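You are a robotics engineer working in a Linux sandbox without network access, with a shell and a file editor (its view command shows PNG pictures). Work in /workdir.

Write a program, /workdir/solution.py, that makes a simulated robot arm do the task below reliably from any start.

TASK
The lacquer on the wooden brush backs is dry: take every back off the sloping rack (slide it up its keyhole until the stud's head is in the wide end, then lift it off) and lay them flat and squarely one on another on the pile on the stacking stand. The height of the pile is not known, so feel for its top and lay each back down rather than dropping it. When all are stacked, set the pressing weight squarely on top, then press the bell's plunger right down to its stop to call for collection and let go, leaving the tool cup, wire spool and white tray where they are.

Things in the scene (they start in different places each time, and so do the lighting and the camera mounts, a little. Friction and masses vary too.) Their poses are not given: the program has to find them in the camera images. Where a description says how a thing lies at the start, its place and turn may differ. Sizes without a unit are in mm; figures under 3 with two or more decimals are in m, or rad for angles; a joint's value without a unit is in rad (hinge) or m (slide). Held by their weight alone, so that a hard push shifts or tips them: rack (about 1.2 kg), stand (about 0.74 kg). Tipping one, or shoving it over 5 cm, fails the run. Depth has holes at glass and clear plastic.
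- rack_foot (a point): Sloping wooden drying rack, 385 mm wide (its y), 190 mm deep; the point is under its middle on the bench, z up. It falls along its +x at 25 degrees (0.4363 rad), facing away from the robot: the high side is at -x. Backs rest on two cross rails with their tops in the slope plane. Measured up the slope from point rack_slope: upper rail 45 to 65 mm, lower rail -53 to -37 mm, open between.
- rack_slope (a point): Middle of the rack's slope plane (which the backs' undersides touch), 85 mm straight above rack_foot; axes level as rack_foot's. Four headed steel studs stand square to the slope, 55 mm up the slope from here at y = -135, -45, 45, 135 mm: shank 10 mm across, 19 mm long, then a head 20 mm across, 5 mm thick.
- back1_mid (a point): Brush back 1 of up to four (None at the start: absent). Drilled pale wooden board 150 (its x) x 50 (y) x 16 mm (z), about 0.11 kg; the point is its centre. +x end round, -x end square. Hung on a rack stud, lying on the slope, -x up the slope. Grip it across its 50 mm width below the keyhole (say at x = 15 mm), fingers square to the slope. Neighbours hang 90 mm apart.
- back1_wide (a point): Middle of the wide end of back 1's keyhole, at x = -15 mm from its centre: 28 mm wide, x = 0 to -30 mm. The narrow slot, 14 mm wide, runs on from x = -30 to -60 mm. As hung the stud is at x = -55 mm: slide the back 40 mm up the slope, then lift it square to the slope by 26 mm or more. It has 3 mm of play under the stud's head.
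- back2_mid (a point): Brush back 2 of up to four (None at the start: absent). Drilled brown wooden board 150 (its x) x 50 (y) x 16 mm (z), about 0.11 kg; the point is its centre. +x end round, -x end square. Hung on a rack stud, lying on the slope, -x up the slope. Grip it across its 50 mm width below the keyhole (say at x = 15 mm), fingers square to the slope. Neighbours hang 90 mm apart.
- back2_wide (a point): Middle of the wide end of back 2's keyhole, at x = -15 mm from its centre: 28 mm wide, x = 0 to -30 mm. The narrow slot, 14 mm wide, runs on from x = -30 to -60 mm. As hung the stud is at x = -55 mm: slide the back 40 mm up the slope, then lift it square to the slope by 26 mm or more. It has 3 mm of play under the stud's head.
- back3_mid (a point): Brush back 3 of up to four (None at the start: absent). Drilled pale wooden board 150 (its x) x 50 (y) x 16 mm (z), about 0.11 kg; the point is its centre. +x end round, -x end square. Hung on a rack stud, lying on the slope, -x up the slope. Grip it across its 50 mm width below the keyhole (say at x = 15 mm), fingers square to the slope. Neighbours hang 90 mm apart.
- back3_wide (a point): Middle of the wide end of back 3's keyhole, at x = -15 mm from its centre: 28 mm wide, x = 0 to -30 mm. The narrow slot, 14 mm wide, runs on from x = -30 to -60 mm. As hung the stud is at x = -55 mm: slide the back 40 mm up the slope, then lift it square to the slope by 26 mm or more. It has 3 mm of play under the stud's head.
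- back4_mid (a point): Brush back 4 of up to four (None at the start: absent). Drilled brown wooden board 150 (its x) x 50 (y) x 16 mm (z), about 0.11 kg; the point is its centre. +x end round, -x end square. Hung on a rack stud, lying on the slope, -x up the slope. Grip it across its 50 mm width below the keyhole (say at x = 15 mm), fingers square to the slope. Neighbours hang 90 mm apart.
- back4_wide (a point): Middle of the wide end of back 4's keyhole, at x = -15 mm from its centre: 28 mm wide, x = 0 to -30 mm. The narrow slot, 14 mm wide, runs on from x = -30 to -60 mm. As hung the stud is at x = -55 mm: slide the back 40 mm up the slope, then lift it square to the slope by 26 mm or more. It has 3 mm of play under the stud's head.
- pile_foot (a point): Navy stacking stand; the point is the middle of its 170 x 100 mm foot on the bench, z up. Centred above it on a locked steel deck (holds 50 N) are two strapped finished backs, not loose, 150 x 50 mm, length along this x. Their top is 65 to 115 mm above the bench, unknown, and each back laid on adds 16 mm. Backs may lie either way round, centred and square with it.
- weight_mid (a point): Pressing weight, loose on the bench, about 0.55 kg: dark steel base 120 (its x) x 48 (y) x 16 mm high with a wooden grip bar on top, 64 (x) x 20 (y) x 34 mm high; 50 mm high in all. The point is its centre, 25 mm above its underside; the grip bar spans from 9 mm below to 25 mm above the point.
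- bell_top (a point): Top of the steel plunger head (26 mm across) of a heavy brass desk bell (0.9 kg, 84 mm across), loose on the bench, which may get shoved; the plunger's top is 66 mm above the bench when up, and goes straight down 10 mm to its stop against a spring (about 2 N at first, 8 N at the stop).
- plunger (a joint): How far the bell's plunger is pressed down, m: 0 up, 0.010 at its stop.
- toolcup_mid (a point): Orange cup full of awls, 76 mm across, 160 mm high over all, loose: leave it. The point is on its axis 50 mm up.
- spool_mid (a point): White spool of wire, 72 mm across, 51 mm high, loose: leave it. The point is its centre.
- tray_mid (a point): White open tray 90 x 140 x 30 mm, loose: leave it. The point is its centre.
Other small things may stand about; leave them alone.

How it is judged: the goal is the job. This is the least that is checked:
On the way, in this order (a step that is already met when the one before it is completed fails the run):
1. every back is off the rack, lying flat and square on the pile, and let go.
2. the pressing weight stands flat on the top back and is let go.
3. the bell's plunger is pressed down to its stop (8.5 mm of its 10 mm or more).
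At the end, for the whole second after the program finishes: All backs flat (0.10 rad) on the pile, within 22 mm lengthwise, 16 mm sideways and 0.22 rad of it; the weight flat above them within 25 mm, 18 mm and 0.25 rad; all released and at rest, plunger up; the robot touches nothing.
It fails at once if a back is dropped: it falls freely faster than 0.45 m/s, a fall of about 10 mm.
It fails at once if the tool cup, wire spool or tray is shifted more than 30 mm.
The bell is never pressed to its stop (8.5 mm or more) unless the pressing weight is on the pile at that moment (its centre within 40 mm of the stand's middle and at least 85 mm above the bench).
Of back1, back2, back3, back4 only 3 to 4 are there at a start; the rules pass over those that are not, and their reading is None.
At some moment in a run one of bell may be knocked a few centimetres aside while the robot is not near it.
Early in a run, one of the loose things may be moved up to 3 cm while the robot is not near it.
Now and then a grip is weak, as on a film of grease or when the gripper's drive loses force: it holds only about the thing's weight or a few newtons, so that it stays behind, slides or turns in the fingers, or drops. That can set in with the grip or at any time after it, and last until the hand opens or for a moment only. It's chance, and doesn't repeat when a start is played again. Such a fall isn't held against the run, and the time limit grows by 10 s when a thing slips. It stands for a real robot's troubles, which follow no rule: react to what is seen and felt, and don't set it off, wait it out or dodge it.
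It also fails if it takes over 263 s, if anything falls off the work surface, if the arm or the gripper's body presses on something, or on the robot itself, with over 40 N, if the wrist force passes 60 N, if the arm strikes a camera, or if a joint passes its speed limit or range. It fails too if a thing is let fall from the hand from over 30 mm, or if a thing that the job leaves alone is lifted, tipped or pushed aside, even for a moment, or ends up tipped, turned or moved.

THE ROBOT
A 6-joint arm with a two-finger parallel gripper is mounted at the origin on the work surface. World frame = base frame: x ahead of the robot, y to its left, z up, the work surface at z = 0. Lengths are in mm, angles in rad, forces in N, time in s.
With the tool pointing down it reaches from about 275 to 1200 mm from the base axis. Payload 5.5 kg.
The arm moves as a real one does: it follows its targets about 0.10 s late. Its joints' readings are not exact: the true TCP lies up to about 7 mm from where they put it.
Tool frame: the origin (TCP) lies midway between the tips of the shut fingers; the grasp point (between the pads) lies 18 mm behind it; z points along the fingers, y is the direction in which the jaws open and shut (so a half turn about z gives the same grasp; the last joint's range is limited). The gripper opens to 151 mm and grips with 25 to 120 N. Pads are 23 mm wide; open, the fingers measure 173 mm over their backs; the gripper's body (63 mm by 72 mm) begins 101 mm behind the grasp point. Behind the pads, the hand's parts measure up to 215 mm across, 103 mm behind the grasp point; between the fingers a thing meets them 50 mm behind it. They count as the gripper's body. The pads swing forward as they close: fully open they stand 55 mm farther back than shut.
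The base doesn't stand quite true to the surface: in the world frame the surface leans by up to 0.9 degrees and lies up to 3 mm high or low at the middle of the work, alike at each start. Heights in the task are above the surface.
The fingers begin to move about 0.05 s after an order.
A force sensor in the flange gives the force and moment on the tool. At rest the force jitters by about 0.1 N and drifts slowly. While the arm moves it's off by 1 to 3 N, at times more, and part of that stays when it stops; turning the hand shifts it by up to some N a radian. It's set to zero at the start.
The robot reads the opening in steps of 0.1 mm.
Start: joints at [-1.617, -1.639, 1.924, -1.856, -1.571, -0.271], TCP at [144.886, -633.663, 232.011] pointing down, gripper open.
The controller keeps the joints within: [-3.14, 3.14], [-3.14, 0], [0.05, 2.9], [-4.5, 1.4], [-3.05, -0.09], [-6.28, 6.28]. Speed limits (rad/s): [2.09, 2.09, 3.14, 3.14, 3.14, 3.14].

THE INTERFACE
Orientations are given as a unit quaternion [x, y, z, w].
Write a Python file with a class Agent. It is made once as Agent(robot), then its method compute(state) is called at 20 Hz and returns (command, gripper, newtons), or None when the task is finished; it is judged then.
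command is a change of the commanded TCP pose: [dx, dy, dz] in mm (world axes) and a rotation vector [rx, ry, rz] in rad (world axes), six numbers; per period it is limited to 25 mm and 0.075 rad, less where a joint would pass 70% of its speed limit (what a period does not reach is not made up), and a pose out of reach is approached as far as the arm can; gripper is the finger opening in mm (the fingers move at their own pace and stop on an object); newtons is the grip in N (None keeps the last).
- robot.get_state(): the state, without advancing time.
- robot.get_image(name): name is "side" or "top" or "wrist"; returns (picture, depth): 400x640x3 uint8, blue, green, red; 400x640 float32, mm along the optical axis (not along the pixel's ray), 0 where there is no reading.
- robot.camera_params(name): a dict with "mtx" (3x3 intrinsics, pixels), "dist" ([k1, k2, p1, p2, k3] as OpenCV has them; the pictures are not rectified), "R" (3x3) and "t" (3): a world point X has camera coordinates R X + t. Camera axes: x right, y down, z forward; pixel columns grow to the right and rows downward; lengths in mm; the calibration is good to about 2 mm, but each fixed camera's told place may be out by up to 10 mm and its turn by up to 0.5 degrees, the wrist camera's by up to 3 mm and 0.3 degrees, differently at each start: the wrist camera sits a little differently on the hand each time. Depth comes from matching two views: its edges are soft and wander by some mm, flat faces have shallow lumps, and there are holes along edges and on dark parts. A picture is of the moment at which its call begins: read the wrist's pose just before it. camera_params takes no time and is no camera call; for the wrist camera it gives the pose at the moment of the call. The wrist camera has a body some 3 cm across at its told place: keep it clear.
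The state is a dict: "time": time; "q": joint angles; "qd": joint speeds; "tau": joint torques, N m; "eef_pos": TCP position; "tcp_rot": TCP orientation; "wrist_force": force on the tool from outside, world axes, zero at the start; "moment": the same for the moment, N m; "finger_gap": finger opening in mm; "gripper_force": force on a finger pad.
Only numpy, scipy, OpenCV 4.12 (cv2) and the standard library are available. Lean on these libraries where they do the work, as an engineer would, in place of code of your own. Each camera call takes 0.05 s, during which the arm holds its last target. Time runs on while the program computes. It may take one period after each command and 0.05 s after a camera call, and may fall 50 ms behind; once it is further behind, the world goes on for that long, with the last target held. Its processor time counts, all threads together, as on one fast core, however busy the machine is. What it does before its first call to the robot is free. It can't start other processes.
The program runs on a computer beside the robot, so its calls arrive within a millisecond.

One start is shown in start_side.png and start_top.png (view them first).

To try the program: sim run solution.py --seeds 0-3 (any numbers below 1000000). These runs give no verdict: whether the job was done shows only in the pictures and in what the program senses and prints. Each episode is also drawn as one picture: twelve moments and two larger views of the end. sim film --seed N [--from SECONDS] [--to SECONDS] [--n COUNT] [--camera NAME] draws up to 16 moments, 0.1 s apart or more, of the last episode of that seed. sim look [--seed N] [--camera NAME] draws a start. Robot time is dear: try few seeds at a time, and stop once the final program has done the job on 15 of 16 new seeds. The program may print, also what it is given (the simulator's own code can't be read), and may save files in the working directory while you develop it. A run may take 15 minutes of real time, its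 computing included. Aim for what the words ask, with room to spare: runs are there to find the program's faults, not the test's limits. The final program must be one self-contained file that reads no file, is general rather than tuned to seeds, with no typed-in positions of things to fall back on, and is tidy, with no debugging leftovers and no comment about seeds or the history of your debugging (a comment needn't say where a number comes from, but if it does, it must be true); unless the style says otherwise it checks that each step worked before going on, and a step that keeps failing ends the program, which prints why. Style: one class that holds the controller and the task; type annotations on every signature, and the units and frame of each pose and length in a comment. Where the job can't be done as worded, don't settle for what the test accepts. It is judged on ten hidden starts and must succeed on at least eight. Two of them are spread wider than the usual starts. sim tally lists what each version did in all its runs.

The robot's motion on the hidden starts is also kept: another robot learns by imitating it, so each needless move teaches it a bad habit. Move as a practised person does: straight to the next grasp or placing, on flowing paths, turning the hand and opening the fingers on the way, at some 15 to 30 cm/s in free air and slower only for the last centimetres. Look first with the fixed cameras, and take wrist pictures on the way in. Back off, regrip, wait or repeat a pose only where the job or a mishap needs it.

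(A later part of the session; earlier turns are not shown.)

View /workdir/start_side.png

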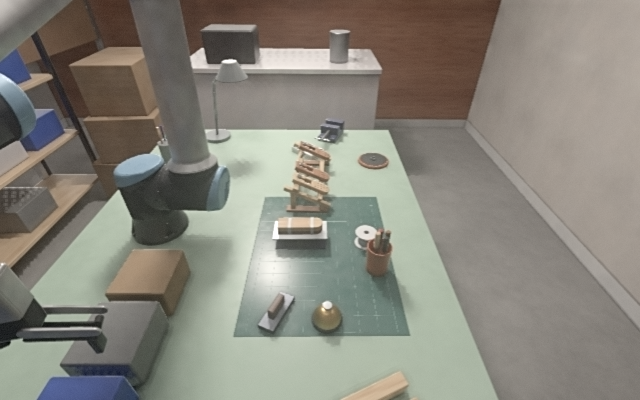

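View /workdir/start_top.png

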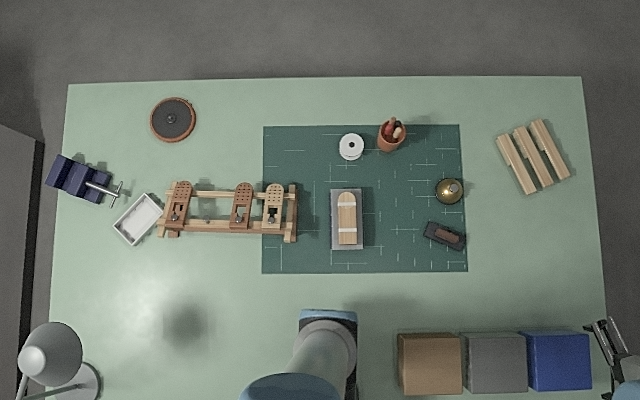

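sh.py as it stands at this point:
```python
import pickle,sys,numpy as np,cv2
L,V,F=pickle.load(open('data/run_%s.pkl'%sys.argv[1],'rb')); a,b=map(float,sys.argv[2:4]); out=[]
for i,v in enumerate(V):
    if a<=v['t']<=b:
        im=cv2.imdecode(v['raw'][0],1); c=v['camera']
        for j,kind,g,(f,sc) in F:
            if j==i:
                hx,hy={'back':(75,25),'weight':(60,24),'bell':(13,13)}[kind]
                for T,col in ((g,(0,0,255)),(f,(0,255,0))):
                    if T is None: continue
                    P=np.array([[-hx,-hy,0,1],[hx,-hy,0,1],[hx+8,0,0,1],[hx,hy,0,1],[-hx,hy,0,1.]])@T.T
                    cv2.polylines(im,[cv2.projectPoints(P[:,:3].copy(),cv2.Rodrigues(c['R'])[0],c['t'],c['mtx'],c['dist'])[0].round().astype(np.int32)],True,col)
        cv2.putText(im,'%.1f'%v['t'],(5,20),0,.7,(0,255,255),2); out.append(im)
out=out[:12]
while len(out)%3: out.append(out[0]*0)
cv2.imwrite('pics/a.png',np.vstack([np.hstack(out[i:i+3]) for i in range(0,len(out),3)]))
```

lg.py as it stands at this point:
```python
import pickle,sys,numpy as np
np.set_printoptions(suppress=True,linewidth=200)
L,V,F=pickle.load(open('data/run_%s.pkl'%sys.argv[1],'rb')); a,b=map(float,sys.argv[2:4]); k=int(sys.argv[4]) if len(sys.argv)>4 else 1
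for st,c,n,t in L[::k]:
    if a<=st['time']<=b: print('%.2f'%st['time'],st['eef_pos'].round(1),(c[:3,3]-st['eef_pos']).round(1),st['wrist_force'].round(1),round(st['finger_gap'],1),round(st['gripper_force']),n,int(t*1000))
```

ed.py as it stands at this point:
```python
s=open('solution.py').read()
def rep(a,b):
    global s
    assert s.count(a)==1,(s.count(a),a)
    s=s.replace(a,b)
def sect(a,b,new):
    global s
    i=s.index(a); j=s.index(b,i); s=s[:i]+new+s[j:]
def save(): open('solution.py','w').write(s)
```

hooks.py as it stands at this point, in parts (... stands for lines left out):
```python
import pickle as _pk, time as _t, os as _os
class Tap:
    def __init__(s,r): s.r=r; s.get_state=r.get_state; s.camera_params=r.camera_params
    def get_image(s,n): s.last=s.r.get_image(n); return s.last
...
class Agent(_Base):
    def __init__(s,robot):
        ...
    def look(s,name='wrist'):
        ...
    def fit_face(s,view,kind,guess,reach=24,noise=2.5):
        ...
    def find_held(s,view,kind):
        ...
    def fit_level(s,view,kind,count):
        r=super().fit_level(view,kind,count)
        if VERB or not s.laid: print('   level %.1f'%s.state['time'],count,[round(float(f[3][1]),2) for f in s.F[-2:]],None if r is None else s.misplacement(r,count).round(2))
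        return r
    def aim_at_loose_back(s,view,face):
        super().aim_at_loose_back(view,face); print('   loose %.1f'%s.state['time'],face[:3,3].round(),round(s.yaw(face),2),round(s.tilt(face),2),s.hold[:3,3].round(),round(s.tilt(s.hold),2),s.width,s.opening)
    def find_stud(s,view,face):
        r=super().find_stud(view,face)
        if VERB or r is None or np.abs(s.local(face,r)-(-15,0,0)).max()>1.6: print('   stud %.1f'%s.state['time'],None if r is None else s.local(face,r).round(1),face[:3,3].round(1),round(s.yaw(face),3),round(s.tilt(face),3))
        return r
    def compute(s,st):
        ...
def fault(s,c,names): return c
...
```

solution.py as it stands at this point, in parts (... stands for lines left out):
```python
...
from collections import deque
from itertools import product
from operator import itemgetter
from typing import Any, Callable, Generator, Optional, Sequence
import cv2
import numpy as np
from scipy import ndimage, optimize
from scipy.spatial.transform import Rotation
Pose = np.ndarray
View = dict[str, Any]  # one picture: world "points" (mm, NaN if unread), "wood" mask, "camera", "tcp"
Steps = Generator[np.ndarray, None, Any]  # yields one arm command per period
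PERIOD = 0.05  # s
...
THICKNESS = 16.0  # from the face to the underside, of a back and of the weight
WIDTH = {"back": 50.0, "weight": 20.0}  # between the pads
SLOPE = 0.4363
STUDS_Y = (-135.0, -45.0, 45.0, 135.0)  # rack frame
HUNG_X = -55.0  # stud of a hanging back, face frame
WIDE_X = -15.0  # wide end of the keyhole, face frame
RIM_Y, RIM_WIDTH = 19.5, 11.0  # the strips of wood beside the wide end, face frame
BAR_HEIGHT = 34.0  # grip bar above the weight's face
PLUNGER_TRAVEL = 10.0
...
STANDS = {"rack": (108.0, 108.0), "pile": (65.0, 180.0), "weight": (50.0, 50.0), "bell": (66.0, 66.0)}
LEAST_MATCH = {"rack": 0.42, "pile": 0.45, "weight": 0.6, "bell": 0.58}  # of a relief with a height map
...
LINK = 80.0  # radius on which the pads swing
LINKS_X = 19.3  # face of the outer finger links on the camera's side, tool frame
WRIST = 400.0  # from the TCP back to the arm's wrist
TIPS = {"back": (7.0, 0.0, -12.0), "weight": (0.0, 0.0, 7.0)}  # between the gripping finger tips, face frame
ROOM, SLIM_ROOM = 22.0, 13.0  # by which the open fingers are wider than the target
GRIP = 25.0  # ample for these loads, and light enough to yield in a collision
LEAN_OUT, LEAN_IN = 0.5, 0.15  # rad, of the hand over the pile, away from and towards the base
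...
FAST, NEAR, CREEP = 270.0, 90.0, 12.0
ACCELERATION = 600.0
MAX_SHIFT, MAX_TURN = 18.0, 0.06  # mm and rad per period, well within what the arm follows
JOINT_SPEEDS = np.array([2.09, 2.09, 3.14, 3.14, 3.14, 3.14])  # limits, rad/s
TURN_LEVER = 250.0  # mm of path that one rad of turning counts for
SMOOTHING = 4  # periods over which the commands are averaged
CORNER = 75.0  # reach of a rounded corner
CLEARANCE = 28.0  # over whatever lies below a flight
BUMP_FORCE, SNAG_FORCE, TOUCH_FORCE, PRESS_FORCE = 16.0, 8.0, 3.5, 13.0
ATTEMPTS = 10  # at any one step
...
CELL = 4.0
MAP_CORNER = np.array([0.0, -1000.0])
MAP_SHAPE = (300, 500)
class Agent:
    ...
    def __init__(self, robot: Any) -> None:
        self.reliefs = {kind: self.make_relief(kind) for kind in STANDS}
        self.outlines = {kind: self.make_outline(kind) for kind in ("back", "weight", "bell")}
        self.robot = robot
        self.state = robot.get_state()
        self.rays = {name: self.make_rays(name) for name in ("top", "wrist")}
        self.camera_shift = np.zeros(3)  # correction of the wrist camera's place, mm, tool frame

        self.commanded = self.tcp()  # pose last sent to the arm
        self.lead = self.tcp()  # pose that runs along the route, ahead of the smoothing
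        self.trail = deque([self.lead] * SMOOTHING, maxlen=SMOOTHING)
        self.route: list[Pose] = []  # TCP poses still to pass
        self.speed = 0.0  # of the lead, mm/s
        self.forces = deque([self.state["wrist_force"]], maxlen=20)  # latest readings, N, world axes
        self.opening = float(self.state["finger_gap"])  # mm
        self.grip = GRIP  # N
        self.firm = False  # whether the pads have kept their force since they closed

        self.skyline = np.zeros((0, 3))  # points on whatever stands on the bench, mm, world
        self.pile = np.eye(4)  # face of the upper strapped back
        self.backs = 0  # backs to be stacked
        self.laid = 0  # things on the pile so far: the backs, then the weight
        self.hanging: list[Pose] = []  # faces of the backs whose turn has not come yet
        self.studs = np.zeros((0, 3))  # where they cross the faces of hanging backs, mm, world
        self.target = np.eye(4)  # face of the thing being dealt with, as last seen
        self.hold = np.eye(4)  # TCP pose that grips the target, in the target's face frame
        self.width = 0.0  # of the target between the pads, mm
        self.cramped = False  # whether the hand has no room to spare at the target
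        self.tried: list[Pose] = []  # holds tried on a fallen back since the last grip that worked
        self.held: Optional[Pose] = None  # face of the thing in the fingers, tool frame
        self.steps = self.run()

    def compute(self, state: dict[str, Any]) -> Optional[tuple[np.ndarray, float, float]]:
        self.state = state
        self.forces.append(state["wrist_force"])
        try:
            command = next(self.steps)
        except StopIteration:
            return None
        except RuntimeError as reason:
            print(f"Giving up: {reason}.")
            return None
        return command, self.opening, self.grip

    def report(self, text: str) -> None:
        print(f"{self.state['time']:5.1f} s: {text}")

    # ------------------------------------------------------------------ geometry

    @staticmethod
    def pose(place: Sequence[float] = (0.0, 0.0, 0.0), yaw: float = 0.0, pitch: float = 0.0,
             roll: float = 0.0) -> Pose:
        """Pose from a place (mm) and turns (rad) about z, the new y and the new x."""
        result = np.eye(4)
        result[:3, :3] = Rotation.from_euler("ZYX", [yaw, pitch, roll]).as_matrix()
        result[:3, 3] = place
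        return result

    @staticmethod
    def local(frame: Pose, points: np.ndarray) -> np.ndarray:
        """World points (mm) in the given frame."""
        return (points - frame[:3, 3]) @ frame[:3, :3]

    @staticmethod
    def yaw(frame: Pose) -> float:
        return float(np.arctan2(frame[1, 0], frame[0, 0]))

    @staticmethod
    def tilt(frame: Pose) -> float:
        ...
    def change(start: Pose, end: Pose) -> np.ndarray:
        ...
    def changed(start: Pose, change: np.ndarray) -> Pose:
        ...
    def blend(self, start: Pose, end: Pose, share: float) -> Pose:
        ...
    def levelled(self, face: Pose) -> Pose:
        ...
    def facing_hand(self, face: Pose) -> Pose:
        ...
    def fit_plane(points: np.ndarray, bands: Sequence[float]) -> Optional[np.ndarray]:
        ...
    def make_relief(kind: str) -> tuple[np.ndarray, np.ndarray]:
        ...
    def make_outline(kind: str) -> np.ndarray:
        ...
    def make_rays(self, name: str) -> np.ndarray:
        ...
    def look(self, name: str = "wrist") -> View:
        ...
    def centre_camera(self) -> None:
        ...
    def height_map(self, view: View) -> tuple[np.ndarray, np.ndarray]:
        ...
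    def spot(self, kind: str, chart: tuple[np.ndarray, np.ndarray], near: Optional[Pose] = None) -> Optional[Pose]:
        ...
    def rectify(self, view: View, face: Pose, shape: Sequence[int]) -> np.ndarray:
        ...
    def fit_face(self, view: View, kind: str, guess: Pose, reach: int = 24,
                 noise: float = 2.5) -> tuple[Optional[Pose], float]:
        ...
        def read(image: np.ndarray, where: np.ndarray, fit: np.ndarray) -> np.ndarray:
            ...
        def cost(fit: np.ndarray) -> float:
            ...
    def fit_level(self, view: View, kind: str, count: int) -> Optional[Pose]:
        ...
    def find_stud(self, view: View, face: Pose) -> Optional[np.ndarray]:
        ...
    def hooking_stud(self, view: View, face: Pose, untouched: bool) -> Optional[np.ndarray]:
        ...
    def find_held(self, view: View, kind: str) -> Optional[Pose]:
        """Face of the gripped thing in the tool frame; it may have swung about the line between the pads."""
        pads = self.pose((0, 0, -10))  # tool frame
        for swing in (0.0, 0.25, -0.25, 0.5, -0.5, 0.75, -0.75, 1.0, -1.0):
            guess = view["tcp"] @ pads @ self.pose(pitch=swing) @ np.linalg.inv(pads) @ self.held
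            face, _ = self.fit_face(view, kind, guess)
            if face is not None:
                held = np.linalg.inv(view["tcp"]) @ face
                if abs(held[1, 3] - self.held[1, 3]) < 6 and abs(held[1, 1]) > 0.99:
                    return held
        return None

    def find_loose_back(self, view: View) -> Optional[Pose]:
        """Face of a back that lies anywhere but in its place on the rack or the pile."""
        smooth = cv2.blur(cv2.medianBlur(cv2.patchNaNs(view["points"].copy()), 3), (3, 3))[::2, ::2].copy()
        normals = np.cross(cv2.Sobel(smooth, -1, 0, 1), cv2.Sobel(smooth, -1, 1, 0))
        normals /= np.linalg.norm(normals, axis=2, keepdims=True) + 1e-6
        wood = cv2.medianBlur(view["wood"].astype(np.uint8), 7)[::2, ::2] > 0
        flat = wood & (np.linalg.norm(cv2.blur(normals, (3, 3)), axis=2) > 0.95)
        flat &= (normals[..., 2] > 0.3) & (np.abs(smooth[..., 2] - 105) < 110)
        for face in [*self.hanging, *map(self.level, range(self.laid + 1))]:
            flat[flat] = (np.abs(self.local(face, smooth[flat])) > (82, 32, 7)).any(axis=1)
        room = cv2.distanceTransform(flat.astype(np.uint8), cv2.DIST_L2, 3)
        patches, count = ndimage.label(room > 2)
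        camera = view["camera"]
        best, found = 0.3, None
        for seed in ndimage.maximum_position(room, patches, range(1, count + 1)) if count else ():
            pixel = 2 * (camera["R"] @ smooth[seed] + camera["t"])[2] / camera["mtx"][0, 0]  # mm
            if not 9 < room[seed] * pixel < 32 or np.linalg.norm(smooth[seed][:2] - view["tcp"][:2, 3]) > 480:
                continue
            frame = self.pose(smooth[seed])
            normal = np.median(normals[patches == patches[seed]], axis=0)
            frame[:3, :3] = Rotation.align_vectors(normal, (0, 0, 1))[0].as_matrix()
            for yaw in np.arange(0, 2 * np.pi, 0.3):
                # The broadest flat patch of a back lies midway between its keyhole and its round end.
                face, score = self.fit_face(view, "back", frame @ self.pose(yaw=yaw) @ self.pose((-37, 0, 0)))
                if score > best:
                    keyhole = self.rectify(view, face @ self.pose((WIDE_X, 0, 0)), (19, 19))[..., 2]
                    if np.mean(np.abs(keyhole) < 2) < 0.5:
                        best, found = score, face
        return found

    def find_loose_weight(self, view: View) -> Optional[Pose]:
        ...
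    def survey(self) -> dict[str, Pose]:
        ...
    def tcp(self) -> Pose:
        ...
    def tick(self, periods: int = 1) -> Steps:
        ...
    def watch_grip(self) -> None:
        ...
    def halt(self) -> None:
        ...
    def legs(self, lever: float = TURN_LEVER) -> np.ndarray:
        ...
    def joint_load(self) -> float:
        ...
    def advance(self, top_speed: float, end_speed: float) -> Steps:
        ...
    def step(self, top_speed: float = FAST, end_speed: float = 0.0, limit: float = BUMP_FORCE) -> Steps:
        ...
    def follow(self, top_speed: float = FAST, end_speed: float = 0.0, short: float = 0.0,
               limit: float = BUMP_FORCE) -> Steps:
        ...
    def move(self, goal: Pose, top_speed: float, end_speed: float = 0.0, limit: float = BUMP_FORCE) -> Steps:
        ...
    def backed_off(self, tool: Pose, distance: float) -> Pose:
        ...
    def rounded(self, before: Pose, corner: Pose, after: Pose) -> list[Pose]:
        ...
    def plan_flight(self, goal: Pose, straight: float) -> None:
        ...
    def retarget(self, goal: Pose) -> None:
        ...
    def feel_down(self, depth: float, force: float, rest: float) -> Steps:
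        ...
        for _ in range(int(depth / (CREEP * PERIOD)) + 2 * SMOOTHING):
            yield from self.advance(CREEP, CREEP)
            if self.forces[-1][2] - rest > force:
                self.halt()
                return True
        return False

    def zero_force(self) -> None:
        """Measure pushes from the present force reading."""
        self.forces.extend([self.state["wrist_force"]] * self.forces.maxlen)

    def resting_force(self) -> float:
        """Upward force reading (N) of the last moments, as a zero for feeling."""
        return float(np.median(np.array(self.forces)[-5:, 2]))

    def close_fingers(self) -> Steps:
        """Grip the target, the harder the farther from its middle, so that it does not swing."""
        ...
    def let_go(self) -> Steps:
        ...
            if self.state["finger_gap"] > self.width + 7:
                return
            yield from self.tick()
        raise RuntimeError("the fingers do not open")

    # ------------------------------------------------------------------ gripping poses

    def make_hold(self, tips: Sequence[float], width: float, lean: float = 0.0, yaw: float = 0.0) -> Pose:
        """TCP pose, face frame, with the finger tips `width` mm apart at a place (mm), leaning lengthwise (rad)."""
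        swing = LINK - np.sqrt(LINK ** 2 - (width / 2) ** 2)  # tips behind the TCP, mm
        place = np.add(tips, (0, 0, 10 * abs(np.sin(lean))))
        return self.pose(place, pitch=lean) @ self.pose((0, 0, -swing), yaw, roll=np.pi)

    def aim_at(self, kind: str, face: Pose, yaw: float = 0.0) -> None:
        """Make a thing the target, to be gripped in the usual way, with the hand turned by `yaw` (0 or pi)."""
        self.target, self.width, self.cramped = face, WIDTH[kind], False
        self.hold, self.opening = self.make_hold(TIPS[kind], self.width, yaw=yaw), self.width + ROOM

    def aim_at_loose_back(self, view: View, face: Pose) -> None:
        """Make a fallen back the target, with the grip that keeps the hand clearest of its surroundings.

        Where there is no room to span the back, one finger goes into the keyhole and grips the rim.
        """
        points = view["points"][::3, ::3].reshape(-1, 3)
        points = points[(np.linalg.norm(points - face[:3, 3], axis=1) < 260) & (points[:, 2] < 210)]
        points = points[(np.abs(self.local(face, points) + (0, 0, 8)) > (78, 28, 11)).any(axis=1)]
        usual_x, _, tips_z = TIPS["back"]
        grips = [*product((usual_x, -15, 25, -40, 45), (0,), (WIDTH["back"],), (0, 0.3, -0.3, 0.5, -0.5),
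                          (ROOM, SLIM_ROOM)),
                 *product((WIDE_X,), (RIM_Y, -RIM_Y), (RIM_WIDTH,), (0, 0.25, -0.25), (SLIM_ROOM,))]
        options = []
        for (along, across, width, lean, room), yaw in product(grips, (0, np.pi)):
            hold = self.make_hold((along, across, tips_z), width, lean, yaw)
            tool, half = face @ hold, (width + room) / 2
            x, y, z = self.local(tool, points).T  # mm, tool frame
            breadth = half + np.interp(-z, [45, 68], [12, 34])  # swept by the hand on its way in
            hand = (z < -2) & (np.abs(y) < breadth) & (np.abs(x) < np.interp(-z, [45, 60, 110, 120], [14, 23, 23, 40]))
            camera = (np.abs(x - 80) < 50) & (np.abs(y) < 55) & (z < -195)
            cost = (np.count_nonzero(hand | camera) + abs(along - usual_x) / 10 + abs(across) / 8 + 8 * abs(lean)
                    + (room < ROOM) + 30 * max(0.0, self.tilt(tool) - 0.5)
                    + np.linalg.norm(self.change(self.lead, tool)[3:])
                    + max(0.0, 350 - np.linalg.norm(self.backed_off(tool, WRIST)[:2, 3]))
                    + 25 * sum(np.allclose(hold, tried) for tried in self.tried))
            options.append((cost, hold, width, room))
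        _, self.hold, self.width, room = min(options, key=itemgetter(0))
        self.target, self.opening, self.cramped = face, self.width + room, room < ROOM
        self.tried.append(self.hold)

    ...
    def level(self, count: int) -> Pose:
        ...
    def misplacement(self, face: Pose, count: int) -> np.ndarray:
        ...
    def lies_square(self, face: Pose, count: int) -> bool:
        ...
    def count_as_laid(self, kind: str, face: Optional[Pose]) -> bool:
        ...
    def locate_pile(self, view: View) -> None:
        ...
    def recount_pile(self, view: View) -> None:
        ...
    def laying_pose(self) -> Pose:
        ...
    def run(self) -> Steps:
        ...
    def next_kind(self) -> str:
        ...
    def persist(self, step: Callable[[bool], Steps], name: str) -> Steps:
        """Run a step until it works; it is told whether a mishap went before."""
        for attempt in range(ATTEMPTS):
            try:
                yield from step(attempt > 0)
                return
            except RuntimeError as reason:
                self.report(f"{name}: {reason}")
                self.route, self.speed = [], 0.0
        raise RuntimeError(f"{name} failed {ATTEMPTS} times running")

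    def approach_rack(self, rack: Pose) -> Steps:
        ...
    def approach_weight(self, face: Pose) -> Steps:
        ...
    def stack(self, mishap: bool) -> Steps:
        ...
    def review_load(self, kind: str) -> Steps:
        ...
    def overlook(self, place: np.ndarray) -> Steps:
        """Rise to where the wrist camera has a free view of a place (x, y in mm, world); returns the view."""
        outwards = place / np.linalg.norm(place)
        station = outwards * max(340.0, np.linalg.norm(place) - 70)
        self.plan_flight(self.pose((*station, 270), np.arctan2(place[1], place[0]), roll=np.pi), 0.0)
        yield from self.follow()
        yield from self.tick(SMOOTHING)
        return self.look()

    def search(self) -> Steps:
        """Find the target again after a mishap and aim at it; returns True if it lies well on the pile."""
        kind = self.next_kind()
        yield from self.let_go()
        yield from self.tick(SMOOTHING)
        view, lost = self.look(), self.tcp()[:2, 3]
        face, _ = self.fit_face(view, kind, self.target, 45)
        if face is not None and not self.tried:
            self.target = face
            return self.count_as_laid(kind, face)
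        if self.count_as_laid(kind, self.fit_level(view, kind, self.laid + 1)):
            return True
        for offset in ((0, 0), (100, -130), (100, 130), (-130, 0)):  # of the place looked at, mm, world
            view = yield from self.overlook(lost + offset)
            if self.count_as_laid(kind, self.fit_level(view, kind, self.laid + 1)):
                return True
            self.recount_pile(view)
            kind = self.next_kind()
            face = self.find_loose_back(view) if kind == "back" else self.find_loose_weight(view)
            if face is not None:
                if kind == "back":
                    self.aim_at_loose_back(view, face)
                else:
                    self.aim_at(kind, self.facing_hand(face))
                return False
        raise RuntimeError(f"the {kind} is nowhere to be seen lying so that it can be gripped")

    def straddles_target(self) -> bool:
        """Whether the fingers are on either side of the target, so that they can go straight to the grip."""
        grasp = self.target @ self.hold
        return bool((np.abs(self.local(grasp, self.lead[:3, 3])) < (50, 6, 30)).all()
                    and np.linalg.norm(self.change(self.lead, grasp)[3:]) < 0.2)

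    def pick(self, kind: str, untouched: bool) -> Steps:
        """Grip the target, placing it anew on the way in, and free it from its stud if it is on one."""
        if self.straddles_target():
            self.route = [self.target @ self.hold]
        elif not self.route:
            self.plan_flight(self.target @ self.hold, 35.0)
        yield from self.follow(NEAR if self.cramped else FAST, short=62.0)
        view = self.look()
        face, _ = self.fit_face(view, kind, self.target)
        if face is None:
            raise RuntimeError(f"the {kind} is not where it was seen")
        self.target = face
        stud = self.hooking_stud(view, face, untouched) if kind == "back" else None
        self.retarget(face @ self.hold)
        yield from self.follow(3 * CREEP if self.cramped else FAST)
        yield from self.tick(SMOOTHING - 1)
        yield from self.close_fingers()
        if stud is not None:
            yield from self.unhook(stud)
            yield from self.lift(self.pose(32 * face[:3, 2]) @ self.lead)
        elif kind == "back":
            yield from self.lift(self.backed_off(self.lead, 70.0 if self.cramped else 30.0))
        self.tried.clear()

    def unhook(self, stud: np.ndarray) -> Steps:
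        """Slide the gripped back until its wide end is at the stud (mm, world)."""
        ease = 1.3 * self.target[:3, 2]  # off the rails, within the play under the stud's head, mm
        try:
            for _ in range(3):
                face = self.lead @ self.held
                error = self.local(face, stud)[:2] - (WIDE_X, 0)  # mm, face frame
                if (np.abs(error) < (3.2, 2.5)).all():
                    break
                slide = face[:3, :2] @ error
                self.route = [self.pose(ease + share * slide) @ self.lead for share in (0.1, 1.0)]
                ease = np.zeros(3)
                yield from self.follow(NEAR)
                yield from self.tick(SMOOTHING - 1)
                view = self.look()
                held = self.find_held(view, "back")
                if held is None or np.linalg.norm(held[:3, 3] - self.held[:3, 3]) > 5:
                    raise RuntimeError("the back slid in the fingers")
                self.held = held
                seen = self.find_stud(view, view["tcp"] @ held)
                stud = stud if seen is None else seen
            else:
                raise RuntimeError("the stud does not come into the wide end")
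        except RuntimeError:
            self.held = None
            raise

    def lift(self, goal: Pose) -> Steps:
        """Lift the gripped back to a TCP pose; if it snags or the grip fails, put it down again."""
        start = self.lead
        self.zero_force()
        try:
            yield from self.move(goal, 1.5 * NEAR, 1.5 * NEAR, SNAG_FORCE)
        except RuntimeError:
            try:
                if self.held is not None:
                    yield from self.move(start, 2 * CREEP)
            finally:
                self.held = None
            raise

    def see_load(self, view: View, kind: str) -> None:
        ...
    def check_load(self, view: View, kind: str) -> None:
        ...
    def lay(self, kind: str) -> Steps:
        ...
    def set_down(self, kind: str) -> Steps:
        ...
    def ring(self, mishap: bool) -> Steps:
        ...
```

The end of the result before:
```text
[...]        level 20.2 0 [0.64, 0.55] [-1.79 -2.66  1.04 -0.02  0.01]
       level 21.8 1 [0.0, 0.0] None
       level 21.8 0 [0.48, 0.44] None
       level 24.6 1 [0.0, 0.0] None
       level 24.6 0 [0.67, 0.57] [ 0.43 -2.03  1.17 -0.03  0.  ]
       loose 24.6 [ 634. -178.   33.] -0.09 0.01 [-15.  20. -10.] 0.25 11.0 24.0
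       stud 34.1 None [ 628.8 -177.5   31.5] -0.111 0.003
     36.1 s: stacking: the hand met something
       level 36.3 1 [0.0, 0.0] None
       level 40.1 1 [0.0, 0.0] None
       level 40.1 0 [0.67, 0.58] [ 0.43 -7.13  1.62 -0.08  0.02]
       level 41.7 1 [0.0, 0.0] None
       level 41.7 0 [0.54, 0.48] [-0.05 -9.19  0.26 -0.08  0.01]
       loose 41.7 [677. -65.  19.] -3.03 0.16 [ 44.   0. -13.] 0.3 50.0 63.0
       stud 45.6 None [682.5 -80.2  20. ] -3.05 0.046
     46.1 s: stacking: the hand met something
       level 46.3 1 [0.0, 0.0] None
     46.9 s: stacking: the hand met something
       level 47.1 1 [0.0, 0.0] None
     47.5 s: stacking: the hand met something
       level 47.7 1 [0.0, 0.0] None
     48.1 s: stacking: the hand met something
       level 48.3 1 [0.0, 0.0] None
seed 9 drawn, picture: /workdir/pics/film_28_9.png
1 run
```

```bash
cd /workdir; python3 sh.py 8198 16 44;python3 lg.py 8198 38.9 40 2; sim film --seed 9 --from 6 --to 48 --n 16 --camera wrist
```

View /workdir/pics/a.png

View /workdir/pics/part_4_9.png

```text
38.97 [842.9 121.7   9.1] [ 0.3  0.  -0.9] [-1.5 -2.  -0.4] 72.0 0 persist/stack/pick/close_fingers 0
39.07 [843.  121.8   8.1] [0.1 0.  0. ] [-1.2 -2.3 -0.3] 65.7 0 persist/stack/pick/close_fingers 0
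39.17 [843.1 121.8   8.1] [ 0.  -0.   0.1] [-2.   0.3  5.1] 49.8 3 persist/stack/pick/close_fingers 1
39.27 [843.8 121.7   8.9] [-0.6  0.   1.6] [-1.7 -2.6  6.2] 46.4 76 persist/stack/pick/lift/move/follow/step/advance 0
39.37 [843.2 121.7   9.4] [ 0.7 -0.1 -1.8] [-2.  -2.3 -0.1] 46.4 75 persist/stack/pick/lift/move/follow/step 0
39.47 [844.  121.7   8.8] [ 0.1 -0.1 -2.7] [-7.2 -2.2 19. ] 46.4 77 persist/stack/pick/lift/move/follow/step 0
39.57 [845.3 121.6   8.6] [-1.2  0.  -2.5] [-9.3 -2.2 31.1] 46.4 78 persist/stack/pick/lift/move/follow/step 0
39.67 [845.8 121.6   8.6] [-0.2  0.   0.7] [-9.7 -2.  30. ] 46.4 78 persist/stack/pick/lift/move/follow/step 2
39.77 [845.8 121.6   9.1] [-0.7  0.   1.6] [-1.7 -2.7 -0.4] 46.4 75 persist/stack/pick/lift/move/follow/step 0
39.87 [845.2 121.6  10.1] [-0.4  0.   1.3] [-1.5 -2.2 -0.8] 46.4 75 persist/stack/pick/lift/move/follow/step 0
39.97 [844.9 121.7  11.3] [-0.1 -0.   0.2] [-1.5 -2.6 -0.5] 46.4 75 persist/stack/search/let_go 0
picture: /workdir/pics/part_4_9.png
```

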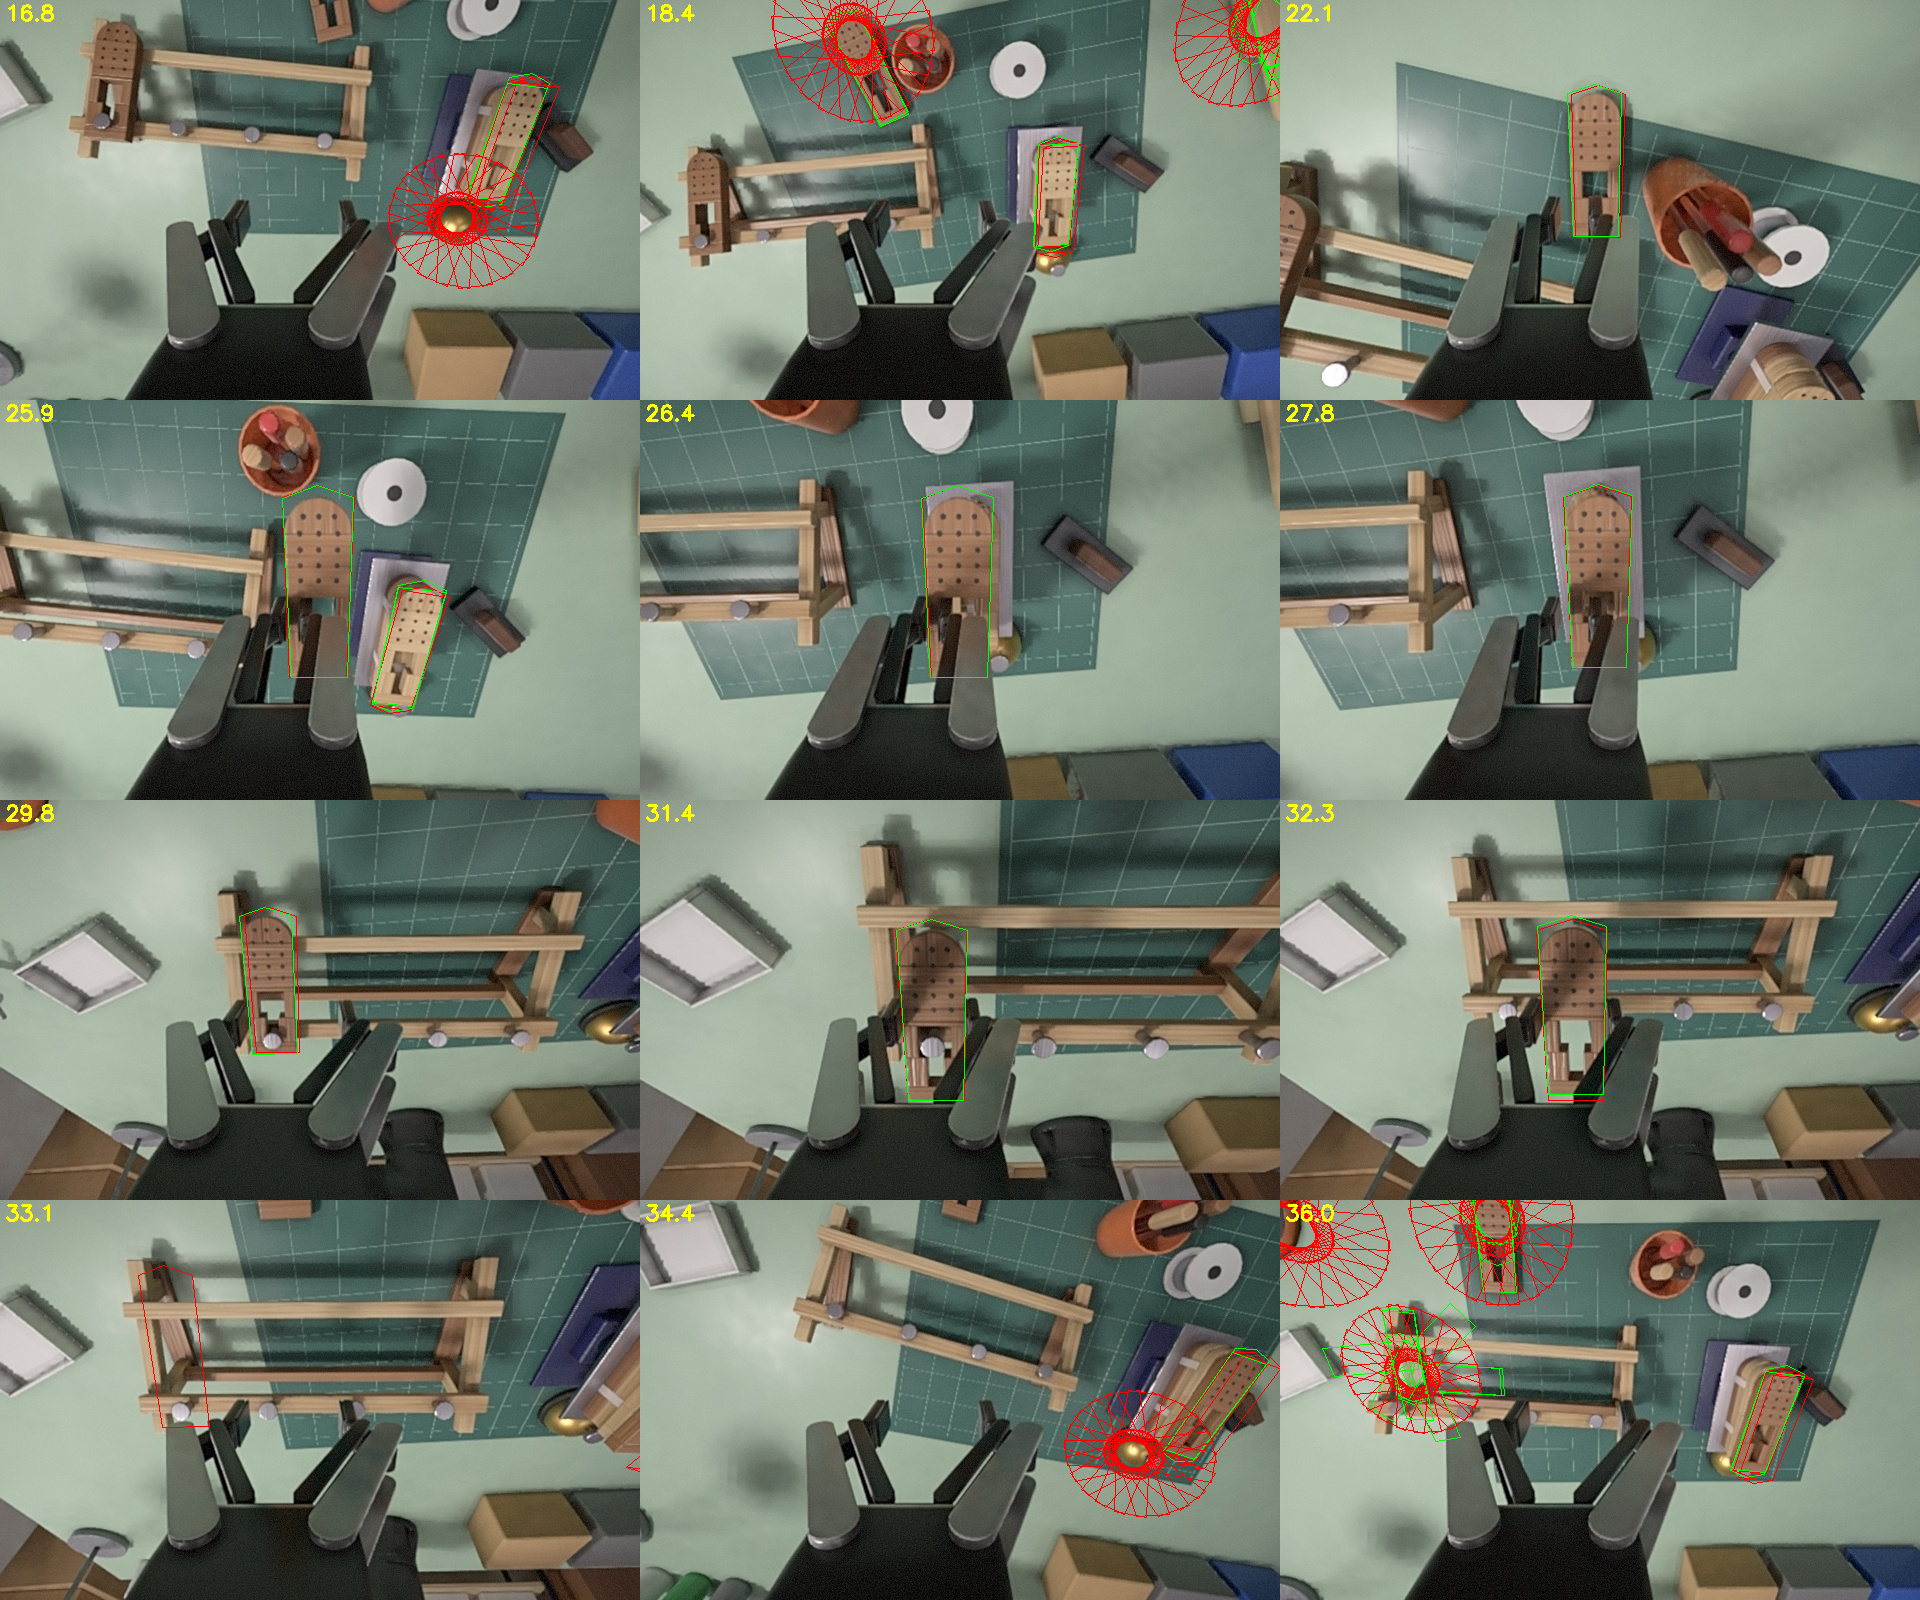

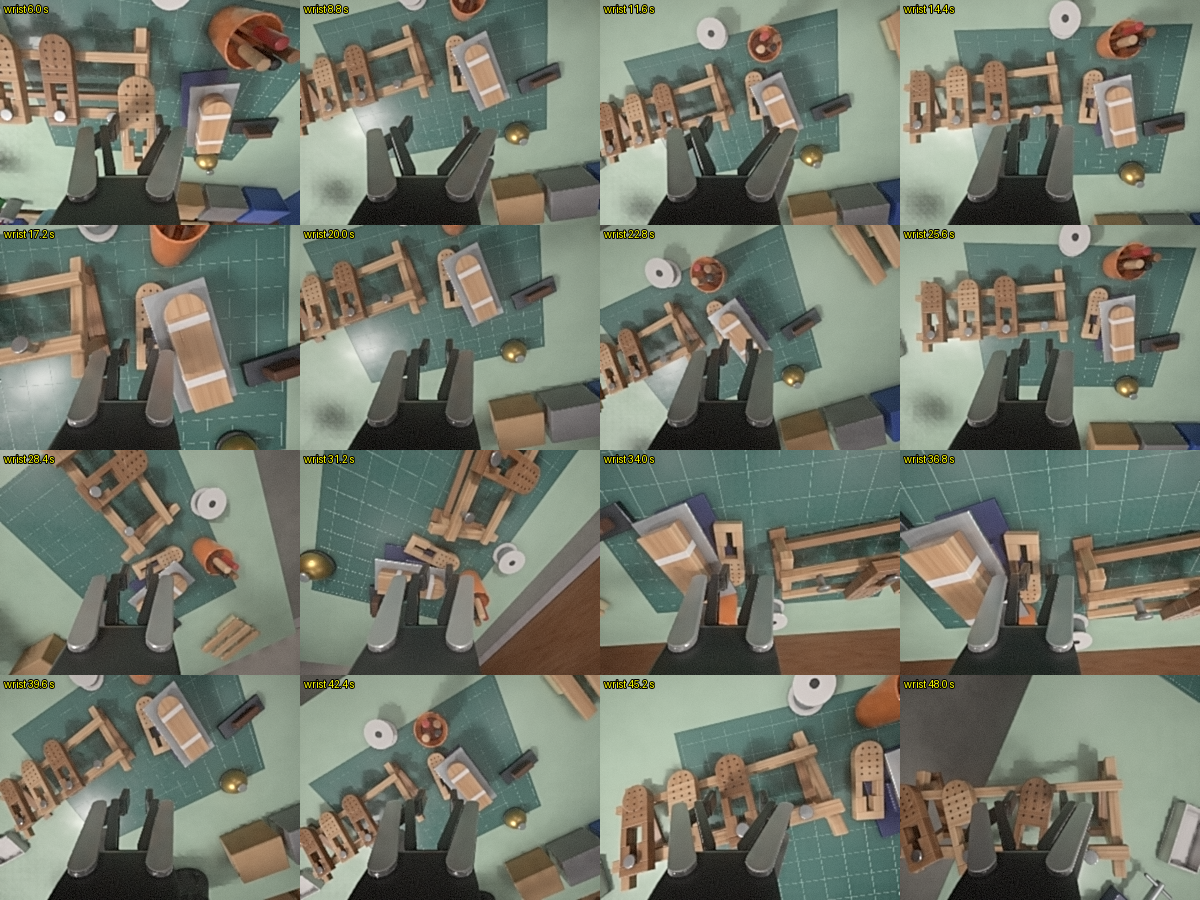

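```bash
cd /workdir; python3 - <<'E'
from ed import *
rep("best, found = 0.3, None","best, found = 0.42, None")
rep("np.linalg.norm(place) - 70)","np.linalg.norm(place) + 20)"); rep("(*station, 270)","(*station, 330)")
rep("((0, 0), (100, -130), (100, 130), (-130, 0))","((0, 0), (90, 130), (90, -130), (-130, 60))")
rep("def aim_at_loose_back(self, view: View, face: Pose) -> None:","def aim_at_loose_back(self, view: View, face: Pose) -> bool:")
rep("and grips the rim.\n","and grips the rim.\n        Returns False if every grip is blocked.\n")
rep("hand = (z < -2) &","hand = (z < -1 - self.swing(width)) &")
rep('''        swing = LINK - np.sqrt(LINK ** 2 - (width / 2) ** 2)  # tips behind the TCP, mm
''','')
rep("(0, 0, -swing), yaw","(0, 0, -self.swing(width)), yaw")
rep("    def make_hold(",'''    @staticmethod
    def swing(gap: float) -> float:
        """How far (mm) the finger tips stand behind the TCP when `gap` mm apart."""
        return LINK - float(np.sqrt(LINK ** 2 - (gap / 2) ** 2))

    def make_hold(''')
sect("            hand = (z < -1","    # ----",'''            depth = np.interp(-z, [45, 60, 110, 120], [14, 23, 23, 40])
            hand = (z < -1 - self.swing(width)) & (np.abs(y) < breadth) & (np.abs(x) < depth)
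            camera = (np.abs(x - 80) < 50) & (np.abs(y) < 55) & (z < -195)
            hits = np.count_nonzero(hand | camera)
            if hits < 12 and np.linalg.norm(self.backed_off(tool, WRIST)[:2, 3]) > 300:
                cost = (hits + abs(along - usual_x) / 10 + abs(across) / 8 + 8 * abs(lean) + (room < ROOM)
                        + 30 * max(0.0, self.tilt(tool) - 0.5) + np.linalg.norm(self.change(self.lead, tool)[3:])
                        + 6 * sum(np.allclose(hold[:, 3], tried[:, 3]) for tried in self.tried))
                options.append((cost, hold, width, room))
        if not options:
            return False
        _, self.hold, self.width, room = min(options, key=itemgetter(0))
        self.target, self.opening, self.cramped = face, self.width + room, room < ROOM
        self.tried.append(self.hold)
        return True

''')
sect("            if face is not None:\n                if kind == \"back\":","    def straddles_target(",'''            if face is not None and kind == "weight":
                self.aim_at(kind, self.facing_hand(face))
                return False
            if face is not None and self.aim_at_loose_back(view, face):
                return False
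        raise LookupError(f"the {kind} is nowhere to be seen lying so that it can be gripped")

''')
rep('''        except RuntimeError as reason:
            print(f"Giving''','''        except (RuntimeError, LookupError) as reason:
            print(f"Giving''')
rep('''        yield from self.close_fingers()
''','''        unloaded = self.forces[-1]
        yield from self.close_fingers()
''')
rep("@ self.lead)\n        elif kind","@ self.lead, unloaded)\n        elif kind"); rep("else 30.0))","else 30.0), unloaded)")
sect("    def lift(","        except RuntimeError:\n            try:",'''    def lift(self, goal: Pose, unloaded: np.ndarray) -> Steps:
        """Lift the gripped back to a TCP pose; if it snags or the grip fails, put it down again.

        `unloaded` is the force reading with empty fingers (N, world axes).
        """
        start, self.route = self.lead, [goal]
        way = goal[:3, 3] - start[:3, 3]
        try:
            while self.route:
                yield from self.step(1.5 * NEAR, 1.5 * NEAR)
                if (unloaded - self.forces[-1]) @ way > SNAG_FORCE * np.linalg.norm(way):
                    self.halt()
                    raise RuntimeError("the back is caught")
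''')
sect("    def zero_force(","    def resting_force(","")
save()
h=open('hooks.py').read()
h=h.replace("super().aim_at_loose_back(view,face); print(","r=super().aim_at_loose_back(view,face); print(r,").replace("s.width,s.opening)","s.width,s.opening); return r").replace("if VERB or not s.laid:","if VERB or (not s.laid and r is None):").replace(".max()>1.6",".max()>2.5")
open('hooks.py','w').write(h)
E
cat > sw.py <<'E'

VERB=0
TIPS['back']=(52.,0.,-12.)
def fault(s,c,names):
    d=s.__dict__.setdefault('inj',{})
    if s.held is None: d['t']=s.state['time']
    if s.held is not None and s.laid<s.backs and s.state['time']-d['t']>1.6 and 'set_down' not in names:
        s.grip=25.; return (c[0],[0,49.3,49.6,49.8][s.laid] if s.state['time']-d['t']<2.1 else 0,25.)
    return c
E
cat solution.py hooks.py sw.py > dev.py; sim run dev.py --seeds 7
```

```text
seed 7: stopped at 32.88 s: the force at the wrist passed 60 N (32.88 s, 0.11 s of it while the program computed)
  peaks (forces smoothed over 0.04 s; joint_speed as a share of its limit): {'wrist_N': 61.76, 'joint_speed': 0.26}
  printed:
    tag 2030
      0.2 s: 4 backs hang on the rack
       stud 5.3 None [512.9   2.2 123.7] -0.092 0.436
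      8.3 s: back laid, off by +0.3 mm along, +0.1 mm across, -0.006 rad
       stud 11.3 None [522.8  91.8 123.9] -0.085 0.434
     12.3 s: stacking: the grip went weak
     14.9 s: back laid, off by +0.3 mm along, -0.1 mm across, +0.003 rad
       stud 18.2 None [531.7 182.  124.3] -0.091 0.432
     19.2 s: stacking: the grip went weak
     22.0 s: back laid, off by +0.6 mm along, -0.3 mm across, +0.003 rad
       stud 25.7 None [540.5 271.5 125. ] -0.084 0.431
     25.9 s: stacking: the grip went weak
       stud 26.3 None [557.5 270.4 111.6] -0.081 0.615
     27.2 s: stacking: the hand met something
       stud 27.4 None [558.2 270.  110.9] -0.057 0.614
     28.0 s: stacking: the hand met something
       stud 28.3 None [557.5 270.2 111.4] -0.095 0.614
     28.9 s: stacking: the hand met something
       stud 29.1 None [558.1 269.9 110.9] -0.081 0.614
     29.7 s: stacking: the hand met something
       stud 30.0 None [558.8 269.8 110.4] -0.081 0.614
     30.6 s: stacking: the hand met something
       stud 30.8 None [557.9 270.1 111. ] -0.076 0.614
     31.4 s: stacking: the hand met something
       stud 31.7 None [558.4 269.8 110.7] -0.069 0.614
     32.3 s: stacking: the hand met something
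       stud 32.5 None [557.9 269.9 111. ] -0.058 0.614
seed 7 drawn, picture: /workdir/pics/film_29_7.png
1 run
```

```bash
cd /workdir; sim film --seed 7 --from 25.5 --to 28 --n 8 --camera wrist
```

View /workdir/pics/film_29_7.png

```text
picture: /workdir/pics/part_5_7.png
```

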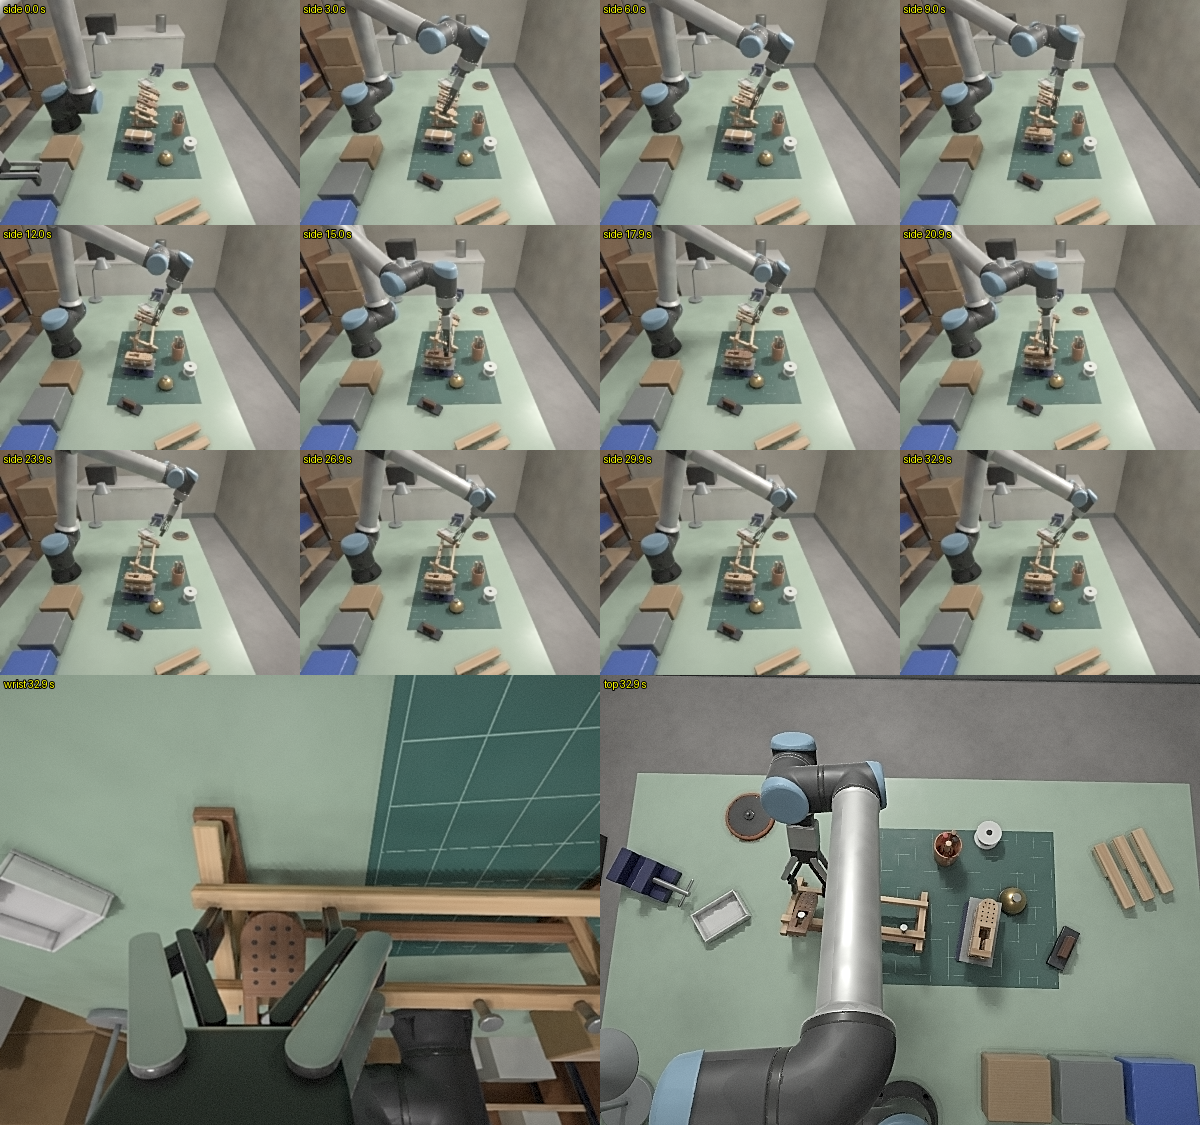

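```bash
cd /workdir; python3 - <<'E'
from ed import *
rep("        self.tried.append(self.hold)\n        return True","        return True")
rep("holds tried on a fallen back since the last grip that worked","holds on the target that could not be reached or lifted")
sect("    def pick(","    def lift(",'''    def pick(self, kind: str, untouched: bool) -> Steps:
        """Grip the target, placing it anew on the way in, and free it from its stud if it is on one."""
        if self.straddles_target():
            self.route = [self.target @ self.hold]
        elif not self.route:
            self.plan_flight(self.target @ self.hold, 35.0)
        self.tried.append(self.hold)
        yield from self.follow(1.5 * NEAR if self.cramped else FAST, short=62.0)
        view = self.look()
        face, _ = self.fit_face(view, kind, self.target)
        if face is None:
            raise RuntimeError(f"the {kind} is not where it was seen")
        self.target = face
        stud = self.hooking_stud(view, face, untouched) if kind == "back" else None
        self.retarget(face @ self.hold)
        yield from self.follow(FAST if untouched else 3 * CREEP if self.cramped else NEAR)
        yield from self.tick(SMOOTHING - 1)
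        unloaded = self.forces[-1]
        self.tried.pop()
        yield from self.close_fingers()
        if stud is not None:
            yield from self.unhook(stud)
            yield from self.lift(self.pose(32 * (self.lead @ self.held)[:3, 2]) @ self.lead, unloaded)
        elif kind == "back":
            yield from self.lift(self.backed_off(self.lead, 70.0 if self.cramped else 30.0), unloaded)
        self.tried.clear()

    def unhook(self, stud: np.ndarray) -> Steps:
        """Slide the gripped back, just off the rails, until its wide end is at the stud (mm, world).

        A back that was let go near the end of the slide has sunk behind the lower rail, and is righted too.
        """
        try:
            for _ in range(4):
                face = self.lead @ self.held
                free = self.pose(stud, self.yaw(face), SLOPE) @ self.pose((-WIDE_X, 0, 1.3))
                error = np.abs(self.local(face, stud)[:2] - (WIDE_X, 0))  # mm, face frame
                if (error < (3.2, 2.5)).all() and abs(self.tilt(face) - SLOPE) < 0.05:
                    return
                goal = free @ np.linalg.inv(self.held)
                self.route = [self.backed_off(self.blend(self.lead, goal, 0.1), 1.0), goal]
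                yield from self.follow(NEAR)
                yield from self.tick(SMOOTHING - 1)
                view = self.look()
                held = self.find_held(view, "back")
                if held is None or np.linalg.norm(held[:3, 3] - self.held[:3, 3]) > 5:
                    raise RuntimeError("the back slid in the fingers")
                self.held = held
                seen = self.find_stud(view, view["tcp"] @ held)
                if seen is not None:
                    stud = seen - free[:3, 2] * ((seen - stud) @ free[:3, 2])
            raise RuntimeError("the stud does not come into the wide end")
        except RuntimeError:
            self.held = None
            raise

''')
rep('''                    self.halt()
                    raise RuntimeError("the back is caught")''','''                    self.halt()
                    self.tried.append(self.hold)
                    raise RuntimeError("the back is caught")''')
rep("self.fit_face(view, kind, self.target, 45)","self.fit_face(view, kind, self.target, 48)")
save()
E
cat > sw.py <<'E'

PLAN={0:(0.8,52,4),3:(0.85,52,4)}
_aim=_Base.aim_at
def aim(s,kind,face,yaw=0.):
    _aim(s,kind,face,yaw)
    lean={1:-.5,2:.3,4:-.4}.get(s.laid,0)
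    s.hold=s.make_hold(TIPS[kind],s.width,lean,yaw)
_Base.aim_at=aim
E
cat solution.py hooks.py inj.py sw.py > dev.py; sim run dev.py --seeds 7
```

```text
seed 7: ran (49.48 s, 0.28 s of it while the program computed)
  peaks (forces smoothed over 0.04 s; joint_speed as a share of its limit): {'wrist_N': 21.65, 'joint_speed': 0.44}
  printed:
    tag 2030
      0.2 s: 4 backs hang on the rack
      INJECT 5.21 [511.   3. 108.]
      5.4 s: stacking: the grip went weak
       stud 5.7 None [513.7   2.3 121.9] -0.102 0.585
     10.4 s: back laid, off by +0.3 mm along, -0.6 mm across, +0.000 rad
       held 19.0 (array([ -1.8,   0.2, -14.3]), array([-0.139, -0.091, -1.002, -0.006,  0.345, -0.003]))
     19.5 s: back laid, off by +4.4 mm along, -0.8 mm across, -0.006 rad
     26.5 s: back laid, off by +0.8 mm along, +0.1 mm across, -0.005 rad
      INJECT 30.26 [539. 272. 109.]
     30.4 s: stacking: the grip went weak
       stud 32.4 None [541.7 272.4 126.6] -0.086 0.439
     36.3 s: back laid, off by +0.6 mm along, +0.1 mm across, -0.008 rad
       held 43.6 (array([3.4, 0.3, 9.7]), array([ 8.368, -0.216, -0.093, -0.004,  0.241, -0.009]))
     44.2 s: weight laid, off by +6.2 mm along, -0.5 mm across, +0.008 rad
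     48.1 s: bell pressed to its stop, 12.4 mm below its seen top, against 7.4 N
seed 7 drawn, picture: /workdir/pics/film_30_7.png
1 run
```

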